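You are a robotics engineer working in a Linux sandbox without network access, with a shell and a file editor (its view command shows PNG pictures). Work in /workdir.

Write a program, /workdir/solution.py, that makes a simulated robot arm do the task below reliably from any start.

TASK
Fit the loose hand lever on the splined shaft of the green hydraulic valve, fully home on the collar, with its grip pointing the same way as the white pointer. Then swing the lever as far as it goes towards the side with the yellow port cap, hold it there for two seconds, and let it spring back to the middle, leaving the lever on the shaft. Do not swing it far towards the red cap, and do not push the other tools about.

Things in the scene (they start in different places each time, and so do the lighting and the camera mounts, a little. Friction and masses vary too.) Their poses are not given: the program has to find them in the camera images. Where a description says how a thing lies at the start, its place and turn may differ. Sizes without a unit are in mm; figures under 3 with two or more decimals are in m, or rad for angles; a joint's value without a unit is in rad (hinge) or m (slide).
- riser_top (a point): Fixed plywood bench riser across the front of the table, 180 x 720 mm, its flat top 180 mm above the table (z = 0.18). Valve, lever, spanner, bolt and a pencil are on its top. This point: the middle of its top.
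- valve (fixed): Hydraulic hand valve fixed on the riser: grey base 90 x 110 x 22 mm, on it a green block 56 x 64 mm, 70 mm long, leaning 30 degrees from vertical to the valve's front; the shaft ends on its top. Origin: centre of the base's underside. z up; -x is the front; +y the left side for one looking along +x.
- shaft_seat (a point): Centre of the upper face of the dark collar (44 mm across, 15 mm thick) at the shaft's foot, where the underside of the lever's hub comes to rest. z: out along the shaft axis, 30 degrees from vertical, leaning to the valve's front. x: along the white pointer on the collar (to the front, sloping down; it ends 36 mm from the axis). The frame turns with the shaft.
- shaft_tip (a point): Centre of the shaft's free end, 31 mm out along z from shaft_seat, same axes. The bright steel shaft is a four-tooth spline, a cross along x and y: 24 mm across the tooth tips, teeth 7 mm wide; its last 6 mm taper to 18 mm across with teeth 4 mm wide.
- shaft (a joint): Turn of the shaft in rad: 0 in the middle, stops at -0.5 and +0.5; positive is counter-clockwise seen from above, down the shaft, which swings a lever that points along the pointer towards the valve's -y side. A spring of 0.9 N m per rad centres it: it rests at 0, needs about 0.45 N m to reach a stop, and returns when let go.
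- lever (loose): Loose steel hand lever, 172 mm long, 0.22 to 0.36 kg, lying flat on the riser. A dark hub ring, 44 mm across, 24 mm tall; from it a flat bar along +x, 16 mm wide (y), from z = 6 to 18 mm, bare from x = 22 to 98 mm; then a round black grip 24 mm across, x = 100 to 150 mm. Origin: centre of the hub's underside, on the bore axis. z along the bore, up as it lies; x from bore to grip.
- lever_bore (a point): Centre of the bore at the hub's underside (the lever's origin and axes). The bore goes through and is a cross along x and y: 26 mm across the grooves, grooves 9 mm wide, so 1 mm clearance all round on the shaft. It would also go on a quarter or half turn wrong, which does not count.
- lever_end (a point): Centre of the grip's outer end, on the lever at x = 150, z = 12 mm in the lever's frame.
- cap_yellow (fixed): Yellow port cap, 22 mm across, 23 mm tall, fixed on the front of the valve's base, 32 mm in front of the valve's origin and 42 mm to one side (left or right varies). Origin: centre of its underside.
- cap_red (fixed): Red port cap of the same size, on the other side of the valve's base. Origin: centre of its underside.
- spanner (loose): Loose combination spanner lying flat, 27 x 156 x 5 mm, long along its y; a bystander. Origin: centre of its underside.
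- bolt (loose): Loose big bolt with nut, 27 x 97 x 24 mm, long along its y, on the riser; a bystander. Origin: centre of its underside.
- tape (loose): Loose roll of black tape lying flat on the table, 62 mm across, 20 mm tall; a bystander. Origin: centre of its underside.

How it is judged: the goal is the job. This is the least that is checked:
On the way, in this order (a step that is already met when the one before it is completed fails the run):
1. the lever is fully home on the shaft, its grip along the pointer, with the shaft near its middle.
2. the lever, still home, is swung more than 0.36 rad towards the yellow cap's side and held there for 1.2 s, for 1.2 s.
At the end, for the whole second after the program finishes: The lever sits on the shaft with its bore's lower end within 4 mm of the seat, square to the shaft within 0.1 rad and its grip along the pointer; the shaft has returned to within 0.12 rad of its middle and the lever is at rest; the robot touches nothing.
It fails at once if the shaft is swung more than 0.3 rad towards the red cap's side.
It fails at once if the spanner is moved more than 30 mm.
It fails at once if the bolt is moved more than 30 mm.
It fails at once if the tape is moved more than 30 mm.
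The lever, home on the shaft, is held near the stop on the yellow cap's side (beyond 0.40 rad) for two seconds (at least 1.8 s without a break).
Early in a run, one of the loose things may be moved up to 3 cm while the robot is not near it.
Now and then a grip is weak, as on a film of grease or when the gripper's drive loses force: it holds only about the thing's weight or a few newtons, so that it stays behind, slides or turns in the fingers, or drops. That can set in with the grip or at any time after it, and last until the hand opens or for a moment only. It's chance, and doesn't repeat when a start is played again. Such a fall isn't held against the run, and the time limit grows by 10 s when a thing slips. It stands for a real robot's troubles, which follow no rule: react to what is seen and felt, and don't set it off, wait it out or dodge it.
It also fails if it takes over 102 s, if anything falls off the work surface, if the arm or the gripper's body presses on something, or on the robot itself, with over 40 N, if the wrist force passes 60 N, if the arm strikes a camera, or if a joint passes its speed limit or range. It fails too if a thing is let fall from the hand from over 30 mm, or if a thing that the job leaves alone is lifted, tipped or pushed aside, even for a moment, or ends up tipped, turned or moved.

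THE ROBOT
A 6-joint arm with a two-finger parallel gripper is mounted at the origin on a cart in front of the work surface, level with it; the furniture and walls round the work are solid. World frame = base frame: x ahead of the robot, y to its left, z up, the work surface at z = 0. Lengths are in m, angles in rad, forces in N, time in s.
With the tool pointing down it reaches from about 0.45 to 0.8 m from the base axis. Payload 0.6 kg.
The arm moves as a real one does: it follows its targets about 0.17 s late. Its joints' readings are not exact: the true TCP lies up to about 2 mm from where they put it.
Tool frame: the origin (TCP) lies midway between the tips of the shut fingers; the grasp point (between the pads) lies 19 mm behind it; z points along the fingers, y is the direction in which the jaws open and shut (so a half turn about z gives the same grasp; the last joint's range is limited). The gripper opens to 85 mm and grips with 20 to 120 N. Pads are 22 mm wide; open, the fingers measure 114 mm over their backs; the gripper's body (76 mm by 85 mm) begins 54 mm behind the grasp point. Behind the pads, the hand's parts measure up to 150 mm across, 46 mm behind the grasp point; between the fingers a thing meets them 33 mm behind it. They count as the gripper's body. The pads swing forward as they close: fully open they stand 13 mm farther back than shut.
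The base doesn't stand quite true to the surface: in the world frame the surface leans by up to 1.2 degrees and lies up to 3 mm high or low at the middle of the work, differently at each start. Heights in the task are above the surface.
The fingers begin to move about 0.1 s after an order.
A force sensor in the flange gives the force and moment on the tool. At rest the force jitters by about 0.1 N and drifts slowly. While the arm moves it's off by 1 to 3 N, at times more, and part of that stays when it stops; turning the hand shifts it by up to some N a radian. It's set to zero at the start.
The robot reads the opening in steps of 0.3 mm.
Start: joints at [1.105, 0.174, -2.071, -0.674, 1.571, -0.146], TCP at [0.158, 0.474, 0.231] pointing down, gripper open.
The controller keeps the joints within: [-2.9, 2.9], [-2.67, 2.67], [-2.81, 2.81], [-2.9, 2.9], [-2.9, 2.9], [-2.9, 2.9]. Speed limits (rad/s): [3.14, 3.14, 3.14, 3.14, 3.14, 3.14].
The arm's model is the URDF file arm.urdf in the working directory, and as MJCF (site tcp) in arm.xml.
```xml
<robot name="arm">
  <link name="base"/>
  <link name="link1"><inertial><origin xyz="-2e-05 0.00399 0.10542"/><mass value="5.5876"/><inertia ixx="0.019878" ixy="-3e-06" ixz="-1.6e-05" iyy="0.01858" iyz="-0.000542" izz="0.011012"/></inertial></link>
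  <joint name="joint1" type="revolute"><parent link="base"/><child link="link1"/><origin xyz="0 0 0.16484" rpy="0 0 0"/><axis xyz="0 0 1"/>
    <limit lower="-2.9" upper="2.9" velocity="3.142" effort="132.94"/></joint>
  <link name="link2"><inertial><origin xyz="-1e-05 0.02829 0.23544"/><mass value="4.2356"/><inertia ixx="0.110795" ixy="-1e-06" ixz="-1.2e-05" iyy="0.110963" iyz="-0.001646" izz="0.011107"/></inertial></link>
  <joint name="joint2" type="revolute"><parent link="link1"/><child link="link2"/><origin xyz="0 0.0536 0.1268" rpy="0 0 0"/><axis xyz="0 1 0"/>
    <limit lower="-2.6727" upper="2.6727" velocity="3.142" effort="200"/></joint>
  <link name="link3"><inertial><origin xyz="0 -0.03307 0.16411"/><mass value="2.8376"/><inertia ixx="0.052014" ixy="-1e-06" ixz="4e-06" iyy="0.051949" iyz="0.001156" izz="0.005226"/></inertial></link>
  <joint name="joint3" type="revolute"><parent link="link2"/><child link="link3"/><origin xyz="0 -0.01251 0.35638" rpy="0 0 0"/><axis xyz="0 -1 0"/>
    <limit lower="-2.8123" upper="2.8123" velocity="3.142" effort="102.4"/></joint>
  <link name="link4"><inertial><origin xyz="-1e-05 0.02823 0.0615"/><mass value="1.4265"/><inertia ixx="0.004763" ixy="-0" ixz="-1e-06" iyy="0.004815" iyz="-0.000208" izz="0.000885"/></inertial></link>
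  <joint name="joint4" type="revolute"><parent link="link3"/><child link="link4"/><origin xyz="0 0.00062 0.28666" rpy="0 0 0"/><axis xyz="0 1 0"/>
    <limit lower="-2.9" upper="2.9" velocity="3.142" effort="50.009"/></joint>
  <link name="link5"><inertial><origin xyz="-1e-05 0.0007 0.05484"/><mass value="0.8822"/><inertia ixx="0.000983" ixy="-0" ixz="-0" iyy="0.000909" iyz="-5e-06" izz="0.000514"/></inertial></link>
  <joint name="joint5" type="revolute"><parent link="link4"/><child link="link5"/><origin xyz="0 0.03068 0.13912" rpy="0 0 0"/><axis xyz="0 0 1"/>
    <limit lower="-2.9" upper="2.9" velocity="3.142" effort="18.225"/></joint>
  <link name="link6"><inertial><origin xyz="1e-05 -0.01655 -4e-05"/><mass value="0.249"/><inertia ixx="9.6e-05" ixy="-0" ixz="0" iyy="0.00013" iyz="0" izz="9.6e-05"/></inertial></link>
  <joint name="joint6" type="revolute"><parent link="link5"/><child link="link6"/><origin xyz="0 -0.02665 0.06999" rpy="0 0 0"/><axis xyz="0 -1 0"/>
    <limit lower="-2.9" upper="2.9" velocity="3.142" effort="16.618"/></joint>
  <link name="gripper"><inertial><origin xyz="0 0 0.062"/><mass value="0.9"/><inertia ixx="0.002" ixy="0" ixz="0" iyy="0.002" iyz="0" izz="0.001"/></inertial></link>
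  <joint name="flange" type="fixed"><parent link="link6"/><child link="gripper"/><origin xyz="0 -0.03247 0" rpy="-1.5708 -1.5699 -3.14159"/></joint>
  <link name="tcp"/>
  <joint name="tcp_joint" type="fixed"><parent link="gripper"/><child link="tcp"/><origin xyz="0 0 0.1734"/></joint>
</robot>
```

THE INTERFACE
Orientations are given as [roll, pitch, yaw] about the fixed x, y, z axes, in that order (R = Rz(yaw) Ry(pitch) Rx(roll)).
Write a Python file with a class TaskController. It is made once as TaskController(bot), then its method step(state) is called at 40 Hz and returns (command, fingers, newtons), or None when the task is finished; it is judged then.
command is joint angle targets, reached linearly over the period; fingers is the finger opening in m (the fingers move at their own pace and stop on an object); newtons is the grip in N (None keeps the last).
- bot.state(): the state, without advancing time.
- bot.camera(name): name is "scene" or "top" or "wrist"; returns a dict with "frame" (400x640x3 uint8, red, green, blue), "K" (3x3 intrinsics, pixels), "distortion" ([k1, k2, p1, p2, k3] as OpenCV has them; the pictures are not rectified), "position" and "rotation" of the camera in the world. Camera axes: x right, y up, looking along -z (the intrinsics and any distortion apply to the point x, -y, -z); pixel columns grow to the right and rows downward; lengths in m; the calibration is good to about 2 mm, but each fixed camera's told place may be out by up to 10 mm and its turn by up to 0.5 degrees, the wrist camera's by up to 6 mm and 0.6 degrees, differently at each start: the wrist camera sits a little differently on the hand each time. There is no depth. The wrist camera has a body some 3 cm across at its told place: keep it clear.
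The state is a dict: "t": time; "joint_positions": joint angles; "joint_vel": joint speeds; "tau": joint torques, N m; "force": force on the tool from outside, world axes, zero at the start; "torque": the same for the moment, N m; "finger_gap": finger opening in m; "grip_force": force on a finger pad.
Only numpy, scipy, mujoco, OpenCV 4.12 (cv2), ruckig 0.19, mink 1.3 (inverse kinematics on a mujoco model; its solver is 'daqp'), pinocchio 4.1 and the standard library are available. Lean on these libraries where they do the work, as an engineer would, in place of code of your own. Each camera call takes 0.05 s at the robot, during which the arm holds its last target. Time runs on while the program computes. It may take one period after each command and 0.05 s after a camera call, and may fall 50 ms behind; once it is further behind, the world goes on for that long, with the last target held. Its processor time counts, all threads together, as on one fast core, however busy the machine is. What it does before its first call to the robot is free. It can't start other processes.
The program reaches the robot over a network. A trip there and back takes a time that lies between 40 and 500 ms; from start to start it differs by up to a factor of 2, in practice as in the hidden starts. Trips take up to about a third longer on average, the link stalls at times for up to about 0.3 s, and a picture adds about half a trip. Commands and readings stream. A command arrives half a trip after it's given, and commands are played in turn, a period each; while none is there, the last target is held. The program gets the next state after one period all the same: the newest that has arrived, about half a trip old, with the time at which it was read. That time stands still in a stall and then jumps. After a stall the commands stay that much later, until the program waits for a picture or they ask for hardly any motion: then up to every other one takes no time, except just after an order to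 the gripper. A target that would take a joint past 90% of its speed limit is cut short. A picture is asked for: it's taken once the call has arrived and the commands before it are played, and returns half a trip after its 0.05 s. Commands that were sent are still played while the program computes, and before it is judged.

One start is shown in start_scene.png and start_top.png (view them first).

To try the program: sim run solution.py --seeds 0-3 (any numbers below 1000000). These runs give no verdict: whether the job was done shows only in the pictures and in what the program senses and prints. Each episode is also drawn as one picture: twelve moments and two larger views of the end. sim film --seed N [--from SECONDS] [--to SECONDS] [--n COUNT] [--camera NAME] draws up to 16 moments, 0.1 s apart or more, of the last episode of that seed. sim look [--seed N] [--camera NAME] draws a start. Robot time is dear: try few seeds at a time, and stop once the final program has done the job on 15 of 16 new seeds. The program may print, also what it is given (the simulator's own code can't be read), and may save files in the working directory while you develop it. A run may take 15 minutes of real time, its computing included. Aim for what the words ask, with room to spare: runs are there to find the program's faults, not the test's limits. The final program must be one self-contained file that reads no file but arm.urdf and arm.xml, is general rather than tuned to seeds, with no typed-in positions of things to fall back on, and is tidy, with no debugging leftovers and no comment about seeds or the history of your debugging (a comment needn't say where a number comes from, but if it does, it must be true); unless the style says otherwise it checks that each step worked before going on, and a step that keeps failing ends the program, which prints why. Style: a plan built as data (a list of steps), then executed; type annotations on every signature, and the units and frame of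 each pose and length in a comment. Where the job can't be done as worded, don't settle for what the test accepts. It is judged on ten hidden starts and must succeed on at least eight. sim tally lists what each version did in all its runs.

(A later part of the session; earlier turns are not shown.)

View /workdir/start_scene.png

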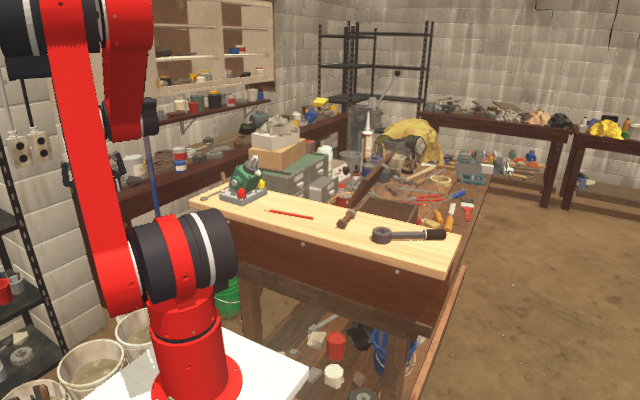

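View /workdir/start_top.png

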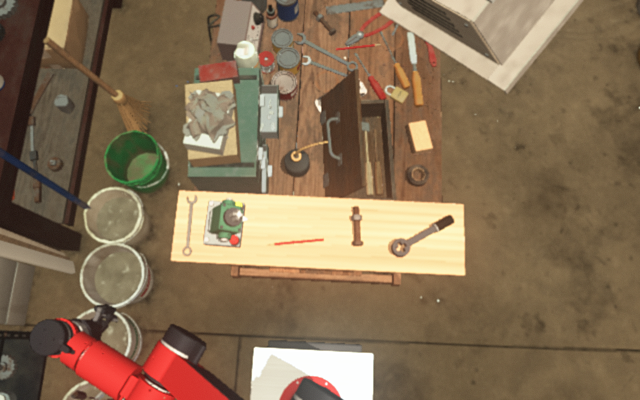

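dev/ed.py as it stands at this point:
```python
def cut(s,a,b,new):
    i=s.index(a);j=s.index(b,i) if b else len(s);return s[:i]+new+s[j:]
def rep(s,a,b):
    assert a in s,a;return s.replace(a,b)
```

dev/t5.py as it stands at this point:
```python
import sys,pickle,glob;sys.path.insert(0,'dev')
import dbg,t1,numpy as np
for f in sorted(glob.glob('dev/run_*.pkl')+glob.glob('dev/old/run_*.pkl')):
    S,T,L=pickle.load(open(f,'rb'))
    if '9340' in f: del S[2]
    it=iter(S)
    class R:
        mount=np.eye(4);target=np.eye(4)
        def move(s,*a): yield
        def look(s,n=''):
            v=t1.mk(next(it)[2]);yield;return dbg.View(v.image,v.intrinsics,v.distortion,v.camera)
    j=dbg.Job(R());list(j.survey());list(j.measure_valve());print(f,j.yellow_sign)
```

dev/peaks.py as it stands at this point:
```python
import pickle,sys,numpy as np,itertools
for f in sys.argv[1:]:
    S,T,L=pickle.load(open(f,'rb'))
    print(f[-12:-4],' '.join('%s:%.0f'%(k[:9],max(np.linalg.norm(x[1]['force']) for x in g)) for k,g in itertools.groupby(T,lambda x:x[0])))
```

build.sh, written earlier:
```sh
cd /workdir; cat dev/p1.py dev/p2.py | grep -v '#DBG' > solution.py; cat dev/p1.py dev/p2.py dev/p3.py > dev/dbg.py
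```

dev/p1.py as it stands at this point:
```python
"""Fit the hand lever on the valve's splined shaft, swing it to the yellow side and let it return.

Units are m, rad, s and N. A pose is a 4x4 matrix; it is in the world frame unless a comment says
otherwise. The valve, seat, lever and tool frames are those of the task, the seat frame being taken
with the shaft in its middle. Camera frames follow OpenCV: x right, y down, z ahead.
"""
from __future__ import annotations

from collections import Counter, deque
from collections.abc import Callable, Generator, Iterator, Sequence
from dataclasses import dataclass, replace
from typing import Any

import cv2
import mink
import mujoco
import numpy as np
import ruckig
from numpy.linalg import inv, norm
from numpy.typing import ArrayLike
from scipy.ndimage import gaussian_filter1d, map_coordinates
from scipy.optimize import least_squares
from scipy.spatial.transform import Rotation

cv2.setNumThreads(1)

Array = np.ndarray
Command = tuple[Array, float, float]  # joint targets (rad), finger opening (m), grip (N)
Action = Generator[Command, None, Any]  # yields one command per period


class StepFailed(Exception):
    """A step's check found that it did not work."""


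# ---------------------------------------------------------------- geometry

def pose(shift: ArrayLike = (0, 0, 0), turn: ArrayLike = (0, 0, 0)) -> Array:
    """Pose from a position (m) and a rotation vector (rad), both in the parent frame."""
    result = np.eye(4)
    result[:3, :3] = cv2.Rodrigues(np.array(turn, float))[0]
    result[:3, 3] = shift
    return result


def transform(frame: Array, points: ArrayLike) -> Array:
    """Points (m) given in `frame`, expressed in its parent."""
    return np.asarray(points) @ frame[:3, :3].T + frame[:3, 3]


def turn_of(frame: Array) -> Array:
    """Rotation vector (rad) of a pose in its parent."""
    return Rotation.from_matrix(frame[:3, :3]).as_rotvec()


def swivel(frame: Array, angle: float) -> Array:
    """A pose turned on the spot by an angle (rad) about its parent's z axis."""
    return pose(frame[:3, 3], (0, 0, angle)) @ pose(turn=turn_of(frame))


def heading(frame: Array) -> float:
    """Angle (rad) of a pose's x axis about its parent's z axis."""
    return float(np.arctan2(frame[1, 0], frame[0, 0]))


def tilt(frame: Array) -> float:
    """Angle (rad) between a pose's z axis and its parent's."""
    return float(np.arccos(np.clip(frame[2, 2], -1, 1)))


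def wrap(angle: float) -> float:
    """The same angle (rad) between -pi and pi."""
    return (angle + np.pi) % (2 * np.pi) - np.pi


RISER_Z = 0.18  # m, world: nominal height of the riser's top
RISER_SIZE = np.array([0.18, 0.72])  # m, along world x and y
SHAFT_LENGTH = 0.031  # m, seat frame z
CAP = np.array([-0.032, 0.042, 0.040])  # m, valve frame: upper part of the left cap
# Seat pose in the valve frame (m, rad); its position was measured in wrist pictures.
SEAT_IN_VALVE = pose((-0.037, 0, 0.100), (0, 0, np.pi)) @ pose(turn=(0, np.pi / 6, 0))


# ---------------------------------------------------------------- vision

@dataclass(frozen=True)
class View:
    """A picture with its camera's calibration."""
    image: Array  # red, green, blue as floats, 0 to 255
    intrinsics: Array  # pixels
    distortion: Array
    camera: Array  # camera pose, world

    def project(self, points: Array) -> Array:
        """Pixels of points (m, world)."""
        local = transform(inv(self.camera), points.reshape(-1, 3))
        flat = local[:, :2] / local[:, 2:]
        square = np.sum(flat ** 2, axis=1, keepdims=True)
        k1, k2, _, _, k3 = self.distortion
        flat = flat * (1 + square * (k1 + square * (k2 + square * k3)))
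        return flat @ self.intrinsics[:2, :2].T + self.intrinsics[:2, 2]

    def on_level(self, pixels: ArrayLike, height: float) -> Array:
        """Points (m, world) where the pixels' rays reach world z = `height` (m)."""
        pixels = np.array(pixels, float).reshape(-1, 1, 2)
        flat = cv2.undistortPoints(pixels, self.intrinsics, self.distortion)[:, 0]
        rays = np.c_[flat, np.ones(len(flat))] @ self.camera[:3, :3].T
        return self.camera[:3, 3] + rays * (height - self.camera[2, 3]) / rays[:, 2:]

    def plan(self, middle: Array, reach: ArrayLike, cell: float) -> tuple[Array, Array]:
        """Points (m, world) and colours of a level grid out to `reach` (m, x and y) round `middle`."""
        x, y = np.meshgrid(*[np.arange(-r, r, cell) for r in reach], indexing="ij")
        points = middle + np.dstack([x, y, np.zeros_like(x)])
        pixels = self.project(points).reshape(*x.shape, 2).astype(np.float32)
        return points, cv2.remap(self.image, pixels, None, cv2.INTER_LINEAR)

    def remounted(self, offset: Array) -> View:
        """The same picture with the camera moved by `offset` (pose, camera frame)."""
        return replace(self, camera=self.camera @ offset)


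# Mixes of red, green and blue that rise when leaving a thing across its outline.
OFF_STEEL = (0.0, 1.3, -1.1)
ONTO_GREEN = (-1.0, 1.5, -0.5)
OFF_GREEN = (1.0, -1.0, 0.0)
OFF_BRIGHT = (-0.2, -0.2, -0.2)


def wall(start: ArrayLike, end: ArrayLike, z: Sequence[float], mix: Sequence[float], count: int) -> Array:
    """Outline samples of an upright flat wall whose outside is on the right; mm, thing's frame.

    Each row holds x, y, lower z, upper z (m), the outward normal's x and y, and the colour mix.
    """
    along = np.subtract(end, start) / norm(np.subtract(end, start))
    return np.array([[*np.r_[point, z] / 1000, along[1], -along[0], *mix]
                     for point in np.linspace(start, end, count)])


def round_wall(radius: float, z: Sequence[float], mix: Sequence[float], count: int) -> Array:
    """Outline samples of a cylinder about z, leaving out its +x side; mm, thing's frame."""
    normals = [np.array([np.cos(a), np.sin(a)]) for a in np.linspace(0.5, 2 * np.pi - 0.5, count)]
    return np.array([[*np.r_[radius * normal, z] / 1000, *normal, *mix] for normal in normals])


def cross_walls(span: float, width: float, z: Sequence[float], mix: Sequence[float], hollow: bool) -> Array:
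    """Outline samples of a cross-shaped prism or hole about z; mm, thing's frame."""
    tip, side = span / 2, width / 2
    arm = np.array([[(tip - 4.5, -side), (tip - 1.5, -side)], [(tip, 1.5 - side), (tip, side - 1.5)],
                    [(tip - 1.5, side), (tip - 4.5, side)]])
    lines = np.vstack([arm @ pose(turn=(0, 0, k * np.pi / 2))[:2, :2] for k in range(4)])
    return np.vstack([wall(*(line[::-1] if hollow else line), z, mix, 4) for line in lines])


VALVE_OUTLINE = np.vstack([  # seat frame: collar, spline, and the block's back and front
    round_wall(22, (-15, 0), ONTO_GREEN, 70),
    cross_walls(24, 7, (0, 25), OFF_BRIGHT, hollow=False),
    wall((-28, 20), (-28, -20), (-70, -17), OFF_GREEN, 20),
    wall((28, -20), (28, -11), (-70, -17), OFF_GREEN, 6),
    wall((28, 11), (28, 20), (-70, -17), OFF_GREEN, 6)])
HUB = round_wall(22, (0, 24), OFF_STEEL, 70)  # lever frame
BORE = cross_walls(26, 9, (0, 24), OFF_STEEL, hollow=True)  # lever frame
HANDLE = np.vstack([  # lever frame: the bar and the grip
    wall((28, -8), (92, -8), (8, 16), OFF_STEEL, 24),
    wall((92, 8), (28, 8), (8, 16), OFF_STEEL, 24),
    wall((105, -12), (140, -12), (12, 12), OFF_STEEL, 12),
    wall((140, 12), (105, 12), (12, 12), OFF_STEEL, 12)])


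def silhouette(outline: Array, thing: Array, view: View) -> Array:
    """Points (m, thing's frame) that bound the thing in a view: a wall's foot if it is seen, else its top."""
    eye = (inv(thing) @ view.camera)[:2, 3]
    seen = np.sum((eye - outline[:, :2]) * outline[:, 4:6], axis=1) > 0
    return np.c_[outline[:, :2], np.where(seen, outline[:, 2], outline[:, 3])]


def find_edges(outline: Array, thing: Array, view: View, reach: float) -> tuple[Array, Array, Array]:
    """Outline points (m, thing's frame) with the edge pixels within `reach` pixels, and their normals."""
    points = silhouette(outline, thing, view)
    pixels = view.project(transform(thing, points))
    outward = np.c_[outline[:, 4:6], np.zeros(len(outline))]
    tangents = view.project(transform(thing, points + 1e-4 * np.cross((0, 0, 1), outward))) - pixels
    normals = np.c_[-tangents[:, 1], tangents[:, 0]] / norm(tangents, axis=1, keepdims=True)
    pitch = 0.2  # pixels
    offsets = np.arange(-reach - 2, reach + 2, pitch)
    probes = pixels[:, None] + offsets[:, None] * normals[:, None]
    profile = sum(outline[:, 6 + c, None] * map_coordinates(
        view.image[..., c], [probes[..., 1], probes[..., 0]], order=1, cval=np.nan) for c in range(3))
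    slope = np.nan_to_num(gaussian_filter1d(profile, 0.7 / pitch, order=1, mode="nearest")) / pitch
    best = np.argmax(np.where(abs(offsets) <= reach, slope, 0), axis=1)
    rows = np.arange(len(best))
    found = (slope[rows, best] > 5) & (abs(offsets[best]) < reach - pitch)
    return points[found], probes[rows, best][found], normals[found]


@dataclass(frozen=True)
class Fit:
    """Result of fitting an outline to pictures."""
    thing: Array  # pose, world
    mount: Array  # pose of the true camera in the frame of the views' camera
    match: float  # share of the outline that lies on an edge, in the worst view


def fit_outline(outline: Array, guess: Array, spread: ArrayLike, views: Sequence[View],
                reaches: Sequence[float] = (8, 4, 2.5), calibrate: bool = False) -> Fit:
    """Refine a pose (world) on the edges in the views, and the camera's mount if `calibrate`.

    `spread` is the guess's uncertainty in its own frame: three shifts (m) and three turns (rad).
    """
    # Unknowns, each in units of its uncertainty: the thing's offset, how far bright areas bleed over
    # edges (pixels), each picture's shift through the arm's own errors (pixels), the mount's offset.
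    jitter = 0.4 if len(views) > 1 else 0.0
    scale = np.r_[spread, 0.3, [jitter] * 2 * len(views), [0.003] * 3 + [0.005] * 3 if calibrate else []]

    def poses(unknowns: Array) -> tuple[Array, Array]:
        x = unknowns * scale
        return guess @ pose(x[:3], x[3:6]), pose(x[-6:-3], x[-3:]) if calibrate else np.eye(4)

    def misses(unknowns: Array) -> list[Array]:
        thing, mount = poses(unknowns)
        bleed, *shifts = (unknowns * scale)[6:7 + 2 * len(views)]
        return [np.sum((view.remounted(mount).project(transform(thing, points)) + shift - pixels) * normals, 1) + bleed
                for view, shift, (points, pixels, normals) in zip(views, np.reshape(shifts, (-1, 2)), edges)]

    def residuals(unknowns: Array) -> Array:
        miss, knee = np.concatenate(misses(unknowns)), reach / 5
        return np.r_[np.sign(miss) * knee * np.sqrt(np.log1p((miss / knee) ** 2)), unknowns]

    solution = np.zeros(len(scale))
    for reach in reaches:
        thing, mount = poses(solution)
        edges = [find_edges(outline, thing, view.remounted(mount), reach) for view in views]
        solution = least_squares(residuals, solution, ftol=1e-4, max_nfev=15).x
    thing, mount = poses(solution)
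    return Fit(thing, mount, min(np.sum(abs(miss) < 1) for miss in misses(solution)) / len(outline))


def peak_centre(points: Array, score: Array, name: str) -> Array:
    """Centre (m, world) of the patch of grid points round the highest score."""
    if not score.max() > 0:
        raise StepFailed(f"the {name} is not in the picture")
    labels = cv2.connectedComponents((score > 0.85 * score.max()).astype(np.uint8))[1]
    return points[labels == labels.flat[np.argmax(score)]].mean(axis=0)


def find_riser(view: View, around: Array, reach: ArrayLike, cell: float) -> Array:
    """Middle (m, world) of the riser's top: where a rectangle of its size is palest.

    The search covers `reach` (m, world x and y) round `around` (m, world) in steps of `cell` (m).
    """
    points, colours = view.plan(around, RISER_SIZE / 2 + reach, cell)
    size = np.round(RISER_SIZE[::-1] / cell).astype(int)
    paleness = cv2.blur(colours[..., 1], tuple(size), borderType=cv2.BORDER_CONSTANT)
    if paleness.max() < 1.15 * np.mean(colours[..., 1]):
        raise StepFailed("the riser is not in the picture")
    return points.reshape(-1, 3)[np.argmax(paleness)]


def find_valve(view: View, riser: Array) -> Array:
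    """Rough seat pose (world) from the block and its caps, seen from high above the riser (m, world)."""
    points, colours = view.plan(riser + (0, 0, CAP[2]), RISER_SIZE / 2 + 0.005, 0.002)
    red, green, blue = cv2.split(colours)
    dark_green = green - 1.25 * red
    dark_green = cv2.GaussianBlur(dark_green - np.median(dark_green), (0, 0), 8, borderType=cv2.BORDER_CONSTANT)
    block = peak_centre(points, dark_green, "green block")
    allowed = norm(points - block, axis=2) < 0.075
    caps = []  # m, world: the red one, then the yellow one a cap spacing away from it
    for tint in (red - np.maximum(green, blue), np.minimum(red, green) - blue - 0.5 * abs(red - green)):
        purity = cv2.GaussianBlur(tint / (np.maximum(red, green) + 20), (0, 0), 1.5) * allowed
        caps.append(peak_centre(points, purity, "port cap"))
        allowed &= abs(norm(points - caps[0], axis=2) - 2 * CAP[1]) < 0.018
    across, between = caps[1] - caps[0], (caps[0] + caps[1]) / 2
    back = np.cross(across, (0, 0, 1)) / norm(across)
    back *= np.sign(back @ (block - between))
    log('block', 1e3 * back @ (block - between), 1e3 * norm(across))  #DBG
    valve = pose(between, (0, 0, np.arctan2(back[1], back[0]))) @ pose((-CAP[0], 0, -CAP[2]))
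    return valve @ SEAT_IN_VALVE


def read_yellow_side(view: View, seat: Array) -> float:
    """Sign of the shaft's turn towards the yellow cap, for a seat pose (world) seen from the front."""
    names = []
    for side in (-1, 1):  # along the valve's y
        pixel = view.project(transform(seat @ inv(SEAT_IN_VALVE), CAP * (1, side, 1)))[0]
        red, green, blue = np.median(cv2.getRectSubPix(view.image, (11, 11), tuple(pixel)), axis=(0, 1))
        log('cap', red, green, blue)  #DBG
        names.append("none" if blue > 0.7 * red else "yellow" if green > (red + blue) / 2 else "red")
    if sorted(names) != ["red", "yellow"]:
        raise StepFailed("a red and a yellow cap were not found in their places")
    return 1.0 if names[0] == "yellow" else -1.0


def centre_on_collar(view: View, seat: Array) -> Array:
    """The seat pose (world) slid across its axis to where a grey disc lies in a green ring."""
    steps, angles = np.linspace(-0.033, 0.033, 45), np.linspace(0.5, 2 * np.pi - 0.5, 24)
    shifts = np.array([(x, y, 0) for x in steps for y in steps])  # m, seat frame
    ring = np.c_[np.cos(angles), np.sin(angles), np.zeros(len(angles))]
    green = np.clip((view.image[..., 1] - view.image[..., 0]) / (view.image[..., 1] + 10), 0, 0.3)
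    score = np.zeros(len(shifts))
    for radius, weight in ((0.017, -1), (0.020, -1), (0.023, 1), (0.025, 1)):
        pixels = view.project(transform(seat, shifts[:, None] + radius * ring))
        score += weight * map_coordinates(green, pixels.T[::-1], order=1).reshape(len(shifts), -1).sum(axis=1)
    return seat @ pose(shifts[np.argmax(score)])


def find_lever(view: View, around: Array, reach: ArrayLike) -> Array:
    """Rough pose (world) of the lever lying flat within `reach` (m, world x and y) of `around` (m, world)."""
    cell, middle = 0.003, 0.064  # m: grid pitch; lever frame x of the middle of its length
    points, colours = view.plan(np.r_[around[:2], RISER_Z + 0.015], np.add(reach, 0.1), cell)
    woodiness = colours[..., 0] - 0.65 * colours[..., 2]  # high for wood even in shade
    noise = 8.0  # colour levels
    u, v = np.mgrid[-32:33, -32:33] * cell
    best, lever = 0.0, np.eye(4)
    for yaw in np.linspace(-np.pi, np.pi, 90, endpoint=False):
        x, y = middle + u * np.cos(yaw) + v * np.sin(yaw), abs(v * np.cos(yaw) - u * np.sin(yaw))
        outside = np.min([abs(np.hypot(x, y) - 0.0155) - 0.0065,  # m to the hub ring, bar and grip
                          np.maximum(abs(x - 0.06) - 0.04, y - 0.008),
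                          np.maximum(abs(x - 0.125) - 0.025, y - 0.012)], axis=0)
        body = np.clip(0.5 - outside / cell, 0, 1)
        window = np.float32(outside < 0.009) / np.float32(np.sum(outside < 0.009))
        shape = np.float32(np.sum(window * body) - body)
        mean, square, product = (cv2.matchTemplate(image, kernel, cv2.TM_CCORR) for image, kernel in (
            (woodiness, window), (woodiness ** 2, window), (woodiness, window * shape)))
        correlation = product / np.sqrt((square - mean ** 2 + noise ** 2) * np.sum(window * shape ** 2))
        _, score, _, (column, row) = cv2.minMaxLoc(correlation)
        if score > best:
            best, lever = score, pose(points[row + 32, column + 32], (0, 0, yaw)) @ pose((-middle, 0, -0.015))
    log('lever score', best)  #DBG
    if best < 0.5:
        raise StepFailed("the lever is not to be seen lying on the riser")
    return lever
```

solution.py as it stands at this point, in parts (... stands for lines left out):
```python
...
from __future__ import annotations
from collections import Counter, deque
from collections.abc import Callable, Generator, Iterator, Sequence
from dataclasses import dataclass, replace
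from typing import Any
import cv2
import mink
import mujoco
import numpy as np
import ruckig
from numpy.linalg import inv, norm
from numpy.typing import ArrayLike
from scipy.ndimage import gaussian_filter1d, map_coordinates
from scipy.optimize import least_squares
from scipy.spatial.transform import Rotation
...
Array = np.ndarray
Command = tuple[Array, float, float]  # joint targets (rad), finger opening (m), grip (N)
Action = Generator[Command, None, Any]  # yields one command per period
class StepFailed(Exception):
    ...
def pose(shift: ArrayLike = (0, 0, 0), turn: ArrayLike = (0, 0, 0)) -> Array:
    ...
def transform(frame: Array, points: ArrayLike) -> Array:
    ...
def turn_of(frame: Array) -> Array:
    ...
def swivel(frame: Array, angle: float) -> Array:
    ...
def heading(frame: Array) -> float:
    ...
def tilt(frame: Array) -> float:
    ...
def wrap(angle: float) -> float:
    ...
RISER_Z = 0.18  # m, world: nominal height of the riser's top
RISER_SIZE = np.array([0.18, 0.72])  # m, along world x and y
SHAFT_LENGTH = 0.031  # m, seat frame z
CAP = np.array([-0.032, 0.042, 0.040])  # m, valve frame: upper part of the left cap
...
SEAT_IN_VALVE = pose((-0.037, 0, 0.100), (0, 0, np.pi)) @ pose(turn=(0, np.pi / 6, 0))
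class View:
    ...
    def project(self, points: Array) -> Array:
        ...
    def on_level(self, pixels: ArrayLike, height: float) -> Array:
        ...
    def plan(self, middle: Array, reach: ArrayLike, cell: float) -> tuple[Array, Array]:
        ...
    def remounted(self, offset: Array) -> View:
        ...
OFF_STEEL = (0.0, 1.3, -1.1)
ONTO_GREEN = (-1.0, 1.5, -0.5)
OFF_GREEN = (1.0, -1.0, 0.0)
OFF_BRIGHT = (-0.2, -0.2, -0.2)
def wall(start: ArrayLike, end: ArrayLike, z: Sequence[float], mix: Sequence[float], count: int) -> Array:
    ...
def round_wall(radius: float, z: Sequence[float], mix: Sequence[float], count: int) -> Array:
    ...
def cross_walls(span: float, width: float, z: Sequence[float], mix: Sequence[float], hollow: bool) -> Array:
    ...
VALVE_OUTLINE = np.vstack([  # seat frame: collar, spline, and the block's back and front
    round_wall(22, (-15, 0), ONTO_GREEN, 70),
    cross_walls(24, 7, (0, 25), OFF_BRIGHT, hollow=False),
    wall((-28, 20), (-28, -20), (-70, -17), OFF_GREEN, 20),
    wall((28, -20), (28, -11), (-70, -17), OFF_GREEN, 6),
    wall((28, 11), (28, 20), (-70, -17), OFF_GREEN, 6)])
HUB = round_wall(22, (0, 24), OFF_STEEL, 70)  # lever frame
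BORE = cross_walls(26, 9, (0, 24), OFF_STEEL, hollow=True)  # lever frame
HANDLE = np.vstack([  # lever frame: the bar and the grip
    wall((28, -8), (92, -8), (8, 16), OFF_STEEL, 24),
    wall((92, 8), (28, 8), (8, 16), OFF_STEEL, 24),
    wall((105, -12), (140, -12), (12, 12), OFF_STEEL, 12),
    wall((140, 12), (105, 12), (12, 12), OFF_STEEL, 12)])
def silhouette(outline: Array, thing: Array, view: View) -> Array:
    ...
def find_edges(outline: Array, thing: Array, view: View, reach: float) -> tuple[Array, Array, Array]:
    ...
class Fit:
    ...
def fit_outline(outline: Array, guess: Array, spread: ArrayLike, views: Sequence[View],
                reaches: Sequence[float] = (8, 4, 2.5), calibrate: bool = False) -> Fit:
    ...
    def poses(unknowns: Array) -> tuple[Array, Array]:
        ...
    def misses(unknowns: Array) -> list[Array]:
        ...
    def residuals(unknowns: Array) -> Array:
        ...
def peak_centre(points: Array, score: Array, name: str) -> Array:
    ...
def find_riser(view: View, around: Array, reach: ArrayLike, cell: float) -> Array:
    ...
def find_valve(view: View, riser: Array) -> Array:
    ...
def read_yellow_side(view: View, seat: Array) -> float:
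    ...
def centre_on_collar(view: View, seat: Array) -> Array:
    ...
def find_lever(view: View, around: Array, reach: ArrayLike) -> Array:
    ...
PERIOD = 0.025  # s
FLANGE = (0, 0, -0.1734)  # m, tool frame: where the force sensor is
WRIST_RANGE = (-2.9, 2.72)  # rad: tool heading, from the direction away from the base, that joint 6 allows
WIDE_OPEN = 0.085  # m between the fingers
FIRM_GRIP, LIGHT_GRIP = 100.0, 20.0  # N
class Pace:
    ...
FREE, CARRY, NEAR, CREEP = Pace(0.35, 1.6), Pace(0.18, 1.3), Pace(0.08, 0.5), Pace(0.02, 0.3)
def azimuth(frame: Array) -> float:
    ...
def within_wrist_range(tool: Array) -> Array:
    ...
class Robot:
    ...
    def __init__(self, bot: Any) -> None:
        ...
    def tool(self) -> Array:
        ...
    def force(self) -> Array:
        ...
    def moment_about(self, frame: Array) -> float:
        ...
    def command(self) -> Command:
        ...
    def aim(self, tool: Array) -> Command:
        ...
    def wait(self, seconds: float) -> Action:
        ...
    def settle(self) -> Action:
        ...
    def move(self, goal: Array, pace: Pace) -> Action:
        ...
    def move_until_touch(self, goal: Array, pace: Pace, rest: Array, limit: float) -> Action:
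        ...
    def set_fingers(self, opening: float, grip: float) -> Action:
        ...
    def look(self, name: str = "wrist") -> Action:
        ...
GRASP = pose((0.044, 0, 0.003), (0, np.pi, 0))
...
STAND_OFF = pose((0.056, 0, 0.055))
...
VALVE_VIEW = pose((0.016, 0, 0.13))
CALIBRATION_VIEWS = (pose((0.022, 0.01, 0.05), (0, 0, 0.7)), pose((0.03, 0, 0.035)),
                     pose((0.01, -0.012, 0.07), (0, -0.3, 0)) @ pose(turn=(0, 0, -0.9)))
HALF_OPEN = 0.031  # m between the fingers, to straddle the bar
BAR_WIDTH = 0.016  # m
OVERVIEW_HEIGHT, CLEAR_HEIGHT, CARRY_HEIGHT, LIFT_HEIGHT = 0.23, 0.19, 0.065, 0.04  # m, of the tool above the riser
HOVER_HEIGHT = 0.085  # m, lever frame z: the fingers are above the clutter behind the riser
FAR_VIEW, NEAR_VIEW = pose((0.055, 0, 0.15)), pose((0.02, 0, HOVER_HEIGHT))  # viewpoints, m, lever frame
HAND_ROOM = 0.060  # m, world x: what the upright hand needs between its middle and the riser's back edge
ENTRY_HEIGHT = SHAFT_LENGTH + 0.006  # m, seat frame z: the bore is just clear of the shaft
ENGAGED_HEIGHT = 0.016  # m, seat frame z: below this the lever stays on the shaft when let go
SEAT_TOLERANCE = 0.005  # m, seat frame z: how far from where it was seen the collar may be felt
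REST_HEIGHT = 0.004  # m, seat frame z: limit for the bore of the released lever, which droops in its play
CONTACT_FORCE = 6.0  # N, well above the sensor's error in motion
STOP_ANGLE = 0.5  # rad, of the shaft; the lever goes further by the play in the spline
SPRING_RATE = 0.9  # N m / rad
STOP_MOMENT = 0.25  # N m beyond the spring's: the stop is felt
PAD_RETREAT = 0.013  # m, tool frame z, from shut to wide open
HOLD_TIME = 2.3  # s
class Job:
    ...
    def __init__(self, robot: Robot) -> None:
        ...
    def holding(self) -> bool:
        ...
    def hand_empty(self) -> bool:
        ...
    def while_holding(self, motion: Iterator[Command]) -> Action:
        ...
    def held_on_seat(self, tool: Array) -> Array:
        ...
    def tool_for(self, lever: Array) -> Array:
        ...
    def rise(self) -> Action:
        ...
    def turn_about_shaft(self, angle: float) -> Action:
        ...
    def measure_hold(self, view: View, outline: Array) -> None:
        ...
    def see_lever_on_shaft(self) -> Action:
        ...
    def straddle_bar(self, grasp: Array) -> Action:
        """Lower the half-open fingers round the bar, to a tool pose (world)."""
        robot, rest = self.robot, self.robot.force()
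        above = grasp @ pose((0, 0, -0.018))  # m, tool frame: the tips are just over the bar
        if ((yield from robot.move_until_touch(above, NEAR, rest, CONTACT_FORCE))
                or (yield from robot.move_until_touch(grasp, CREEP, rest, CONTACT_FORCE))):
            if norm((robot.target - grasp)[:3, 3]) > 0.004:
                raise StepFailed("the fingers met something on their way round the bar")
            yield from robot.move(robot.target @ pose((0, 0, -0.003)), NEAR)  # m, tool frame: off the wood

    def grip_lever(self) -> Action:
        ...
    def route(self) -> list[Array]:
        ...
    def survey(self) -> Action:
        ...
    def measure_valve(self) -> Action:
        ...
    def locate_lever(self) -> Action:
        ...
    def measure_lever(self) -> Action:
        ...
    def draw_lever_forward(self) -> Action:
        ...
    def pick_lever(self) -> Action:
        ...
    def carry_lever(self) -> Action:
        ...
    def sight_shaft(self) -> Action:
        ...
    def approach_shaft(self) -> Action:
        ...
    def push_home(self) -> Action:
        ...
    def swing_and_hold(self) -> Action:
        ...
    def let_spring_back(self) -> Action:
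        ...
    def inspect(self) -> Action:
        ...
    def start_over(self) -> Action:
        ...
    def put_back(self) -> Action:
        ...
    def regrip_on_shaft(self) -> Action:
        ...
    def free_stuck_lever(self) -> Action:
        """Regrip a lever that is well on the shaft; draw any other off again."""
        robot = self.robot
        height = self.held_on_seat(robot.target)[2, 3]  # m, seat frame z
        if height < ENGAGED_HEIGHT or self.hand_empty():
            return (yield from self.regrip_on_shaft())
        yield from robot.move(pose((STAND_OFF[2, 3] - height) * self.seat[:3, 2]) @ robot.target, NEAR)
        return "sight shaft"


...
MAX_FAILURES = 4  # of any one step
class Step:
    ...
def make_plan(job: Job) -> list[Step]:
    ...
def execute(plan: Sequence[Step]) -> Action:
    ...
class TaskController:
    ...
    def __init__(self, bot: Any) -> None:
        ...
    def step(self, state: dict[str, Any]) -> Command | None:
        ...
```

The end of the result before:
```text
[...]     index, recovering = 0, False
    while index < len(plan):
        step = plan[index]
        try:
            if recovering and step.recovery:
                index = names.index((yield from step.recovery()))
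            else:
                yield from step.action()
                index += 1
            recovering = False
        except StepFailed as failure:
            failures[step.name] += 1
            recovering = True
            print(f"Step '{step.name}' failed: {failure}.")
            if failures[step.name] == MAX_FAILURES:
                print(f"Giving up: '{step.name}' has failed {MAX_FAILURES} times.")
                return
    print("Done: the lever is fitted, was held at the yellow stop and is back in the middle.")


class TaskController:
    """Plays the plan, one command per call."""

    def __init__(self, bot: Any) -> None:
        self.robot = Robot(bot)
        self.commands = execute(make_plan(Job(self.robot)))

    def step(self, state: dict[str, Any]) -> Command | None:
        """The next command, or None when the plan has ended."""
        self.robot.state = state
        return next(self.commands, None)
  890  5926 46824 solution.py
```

```bash
cd /workdir/dev; python3 - <<'E'
from ed import *
s=open('p2.py').read()
s=rep(s,"move_until_touch(above, NEAR, rest, CONTACT_FORCE)","move_until_touch(above, NEAR, rest, 2 * CONTACT_FORCE)")
s=cut(s,"        if height < ENGAGED_HEIGHT or","\n\n# ------",'''        if (height > ENGAGED_HEIGHT or self.dangling) and not self.hand_empty():
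            yield from robot.move(pose((STAND_OFF[2, 3] - height) * self.seat[:3, 2]) @ robot.target, NEAR)
            yield from robot.settle()
            if not self.hand_empty():
                return "sight shaft"
        return (yield from self.regrip_on_shaft())
''')
open('p2.py','w').write(s)
s=open('p1.py').read()
s=cut(s,"        flat = local[:, :2]","\n    def on_level","        return cv2.projectPoints(local, np.zeros(3), np.zeros(3), self.intrinsics, self.distortion)[0][:, 0]\n")
open('p1.py','w').write(s)
E
cd ..; time python3 dev/t5.py >/dev/null; sh dev/build.sh; time python3 dev/t5.py | tail -4; mv dev/run_* dev/old;  sim run dev/dbg.py --seeds 100-103 | grep -v -e block -e score -e '== '; python3 dev/peaks.py dev/run_*
```

```text
0.0 valve [ 426.94  175.76  282.92    0.03   30.77 -103.55] [-3.07 -2.39 -4.42  0.08  0.23  0.14] 0.8
0.0 cap 153.73805 125.4035 35.676113
0.0 cap 117.29785 22.075745 19.550598
dev/run_f8867e0b.pkl 1.0
seed 100: ran (56.67 s, 0.67 s of it while the program computed)
  peaks (forces smoothed over 0.04 s; joint_speed as a share of its limit): {'wrist_N': 21.17, 'joint_speed': 0.53}
  printed:
    0.5 [ 0.43 -0.01  0.18] [ 430.13  137.47  280.     -0.     30.   -103.53]
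    5.0 [ 432.86  148.84  286.75   -0.     30.   -103.53] [ 433.84  154.62  278.13   -0.79   29.43 -104.95] 0.8267
    12.6 valve [ 433.7   155.51  282.16   -0.98   29.65 -105.08] [-1.76 -1.9  -3.27  0.08  0.32  0.14] 0.7867
    12.6 cap 181.74588 60.717506 43.6124
    12.6 cap 205.57538 174.24117 60.716343
    15.1 riser [436.25  -2.79 180.  ]
    18.5 lever [ 476.3  -148.93  179.37   -0.35    1.15 -114.16] 0.8842
    20.9 lever [ 475.7  -149.48  180.41   -0.48   -0.09 -114.07] 0.9053
    25.8 grip 0.013 101.5513
    28.1 hold [ 0.49 -0.89 -0.16  0.01 -0.51 -0.17] 0.8898 100.8773
    32.6 hold [ 0.45  0.02 -0.37  0.03 -0.9  -0.01] 0.7288 100.9291
    32.6 align [-0.18  0.13 -0.01 -0.   -0.    0.  ] 0.7533
    38.7 pushed [ 0.07 -0.01 -1.02] [ 4.53 -3.46  6.72] [ 0.12  0.5   1.55  0.12 -0.05  0.06]
    40.9 hold [-0.45 -0.04  0.56  0.02  0.98 -0.  ] 0.8143 101.742
    40.9 home [-0.33  0.37  2.1   0.11  0.93  0.03] [ 4.19 -1.4   5.68]
    Held the lever at 0.65 rad, pressing on the stop with 0.9 N m.
    46.8 held 0.6599 0.653 0.8864 -0.029
    55.0 on shaft [-0.21 -0.63  1.89  1.13  3.56 -0.97] 0.7676
    The lever rests 1.9 mm above the seat, tilted 0.065 rad and turned -0.017 rad.
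    Done: the lever is fitted, was held at the yellow stop and is back in the middle.
    dev/run_5c2cae8a.pkl
    peak push home 39.3 [-15.22 -12.44   7.32]
seed 101: ran (51.2 s, 0.72 s of it while the program computed)
  peaks (forces smoothed over 0.04 s; joint_speed as a share of its limit): {'wrist_N': 16.56, 'joint_speed': 0.52}
  printed:
    0.3 [0.43 0.   0.18] [443.88 201.62 280.     0.    30.   -90.04]
    4.4 [440.88 202.92 280.75   0.    30.   -90.04] [441.44 205.55 274.74   0.62  29.48 -88.65] 0.86
    11.1 valve [440.91 207.24 277.23   0.52  29.5  -89.14] [-1.87 -0.93 -2.27  0.24  0.31  0.1 ] 0.7667
    11.1 cap 251.99998 245.19063 90.78247
    11.1 cap 244.02693 51.24507 44.776737
    13.5 riser [432.06  -5.12 180.  ]
    15.9 lever [ 408.13 -301.53  177.66   -0.5     1.8   105.45] 1.0
    18.1 lever [ 408.28 -301.1   178.78   -0.65    0.79  105.47] 0.9895
    22.7 grip 0.013 100.6614
    24.7 hold [-0.1  -0.29 -0.17  0.05 -0.76  0.17] 0.9153 99.9752
    29.7 hold [-0.13 -0.02  0.18  0.02  0.22 -0.04] 0.8729 100.0355
    29.7 align [-0.28 -0.06 -0.    0.   -0.   -0.  ] 0.7867
    35.3 pushed [-0.    0.   -0.05] [ 0.43 -1.67  6.21] [-0.2   0.68  2.15  0.14 -0.    0.05]
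    37.1 hold [-0.02  0.01 -0.02  0.03  0.21 -0.  ] 0.8857 100.8563
    37.1 home [-0.15 -0.09  2.07  0.02  0.23  0.01] [-0.63  0.81  6.62]
    Held the lever at 0.63 rad, pressing on the stop with 0.7 N m.
    42.5 held 0.634 0.6264 0.6887 0.0343
    49.6 on shaft [-0.31  0.76  2.62  0.56  3.88  0.75] 0.9155
    The lever rests 2.6 mm above the seat, tilted 0.068 rad and turned 0.013 rad.
    Done: the lever is fitted, was held at the yellow stop and is back in the middle.
    dev/run_52dbc44d.pkl
    peak let spring back 42.9083 [-13.36 -10.23   9.95]
seed 102: ran (52.19 s, 0.59 s of it while the program computed)
  peaks (forces smoothed over 0.04 s; joint_speed as a share of its limit): {'wrist_N': 12.38, 'joint_speed': 0.53}
  printed:
    0.3 [0.45 0.01 0.18] [451.74 121.06 280.     0.    30.   -97.01]
    4.6 [439.67 121.24 279.25   0.    30.   -97.01] [440.46 123.83 275.29  -0.48  30.35 -97.46] 0.9067
    11.5 valve [439.6  117.81 279.58  -0.4   30.52 -97.61] [-1.07  4.36 -5.24 -0.04  0.22  0.12] 0.8333
    11.5 cap 225.66699 204.47108 68.439514
    11.5 cap 110.818405 23.66913 20.966354
    13.8 riser [434.9   -3.68 180.  ]
    16.2 lever [ 456.5  -128.05  175.13    0.23    0.21  110.72] 0.9579
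    18.3 lever [ 456.89 -127.75  175.31    0.24   -0.51  110.74] 0.9526
    22.9 grip 0.0133 101.7478
    24.9 hold [-0.09 -0.94 -0.54  0.04 -0.69  0.1 ] 0.9407 81.4692
    30.0 hold [ 0.34 -0.06 -0.47  0.01 -0.8   0.07] 0.7627 81.4726
    30.0 align [-0.44 -0.07 -0.    0.   -0.   -0.  ] 0.8267
    35.9 pushed [-0.    0.   -1.02] [ 0.23 -1.55  6.04] [-0.16  0.53  1.03  0.12 -0.01  0.05]
    37.8 hold [-0.15  0.14  2.56  0.03  4.19 -0.01] 0.8286 79.7137
    37.8 home [-0.39 -0.    3.46  0.    4.23 -0.  ] [-3.01  1.6   3.91]
    Held the lever at 0.64 rad, pressing on the stop with 0.6 N m.
    43.4 held 0.6486 0.6395 0.5896 0.0347
    50.6 on shaft [-0.67  0.91  1.67  0.8   5.13  0.71] 0.9014
    The lever rests 1.7 mm above the seat, tilted 0.091 rad and turned 0.012 rad.
    Done: the lever is fitted, was held at the yellow stop and is back in the middle.
    dev/run_0eaec310.pkl
    peak swing and hold 42.0417 [-9.76 -6.27  6.07]
seed 103: ran (52.66 s, 0.69 s of it while the program computed)
  peaks (forces smoothed over 0.04 s; joint_speed as a share of its limit): {'wrist_N': 11.38, 'joint_speed': 0.52}
  printed:
    0.3 [0.43 0.02 0.18] [449.29 175.26 280.     0.    30.   -82.78]
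    4.6 [449.43 162.19 272.5    0.    30.   -82.78] [449.07 161.56 274.91  -0.21  29.83 -82.91] 0.8467
    11.6 valve [445.73 161.57 278.84   0.05  29.81 -82.95] [-4.59 -0.44 -3.13  0.23  0.26  0.12] 0.6933
    11.6 cap 185.77872 66.45276 48.950752
    11.6 cap 222.43463 220.26724 82.620384
    13.8 riser [433.22  -3.59 180.  ]
    16.7 lever [ 469.97 -214.01  175.76    0.54    0.   -139.8 ] 0.8737
    18.9 lever [ 470.39 -214.76  175.09    3.32   -0.35 -140.06] 0.8737
    23.5 grip 0.0133 101.6027
    25.5 hold [ 0.03 -0.69  0.74 -0.16  0.    0.07] 0.7966 101.025
    30.1 hold [ 0.5  -0.06 -0.58 -0.14 -1.    0.08] 0.7119 101.0704
    30.1 align [-0.23  0.14 -0.01  0.   -0.   -0.  ] 0.6667
    35.9 pushed [ 0.27 -0.03 -0.87] [ 3.77 -3.98  6.2 ] [ 0.23  0.43  1.43  0.13 -0.06  0.08]
    37.8 hold [-0.53 -0.2   0.9  -0.07  1.21  0.  ] 0.8143 101.9762
    37.8 home [-0.31  0.23  2.29  0.01  1.18  0.06] [ 4.12 -2.89  5.88]
    Held the lever at 0.64 rad, pressing on the stop with 0.7 N m.
    43.4 held 0.643 0.6372 0.6664 -0.037
    51.1 on shaft [-0.83 -0.93  1.69  0.76  5.07 -1.03] 0.8169
    The lever rests 1.7 mm above the seat, tilted 0.090 rad and turned -0.018 rad.
    Done: the lever is fitted, was held at the yellow stop and is back in the middle.
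    dev/run_4e3c0297.pkl
    peak swing and hold 43.2833 [ 4.46 -7.01 -8.53]
seed 100 drawn, picture: /workdir/pics/film_17_100.png
seed 101 drawn, picture: /workdir/pics/film_17_101.png
seed 102 drawn, picture: /workdir/pics/film_17_102.png
seed 103 drawn, picture: /workdir/pics/film_17_103.png
4 run
0eaec310 survey:0 measure v:3 locate le:2 measure l:2 pick leve:5 carry lev:5 sight sha:4 approach :4 push home:9 swing and:13 let sprin:13 inspect:3
4e3c0297 survey:0 measure v:4 locate le:3 measure l:3 pick leve:6 carry lev:5 sight sha:4 approach :4 push home:12 swing and:12 let sprin:12 inspect:2
52dbc44d survey:0 measure v:4 locate le:5 measure l:7 pick leve:10 carry lev:8 sight sha:5 approach :3 push home:11 swing and:19 let sprin:20 inspect:3
5c2cae8a survey:0 measure v:3 locate le:4 measure l:4 pick leve:15 carry lev:4 sight sha:5 approach :5 push home:21 swing and:15 let sprin:13 inspect:3

real	0m3.931s
user	0m11.996s
sys	0m0.149s

real	0m4.961s
user	0m14.502s
sys	0m0.234s
```

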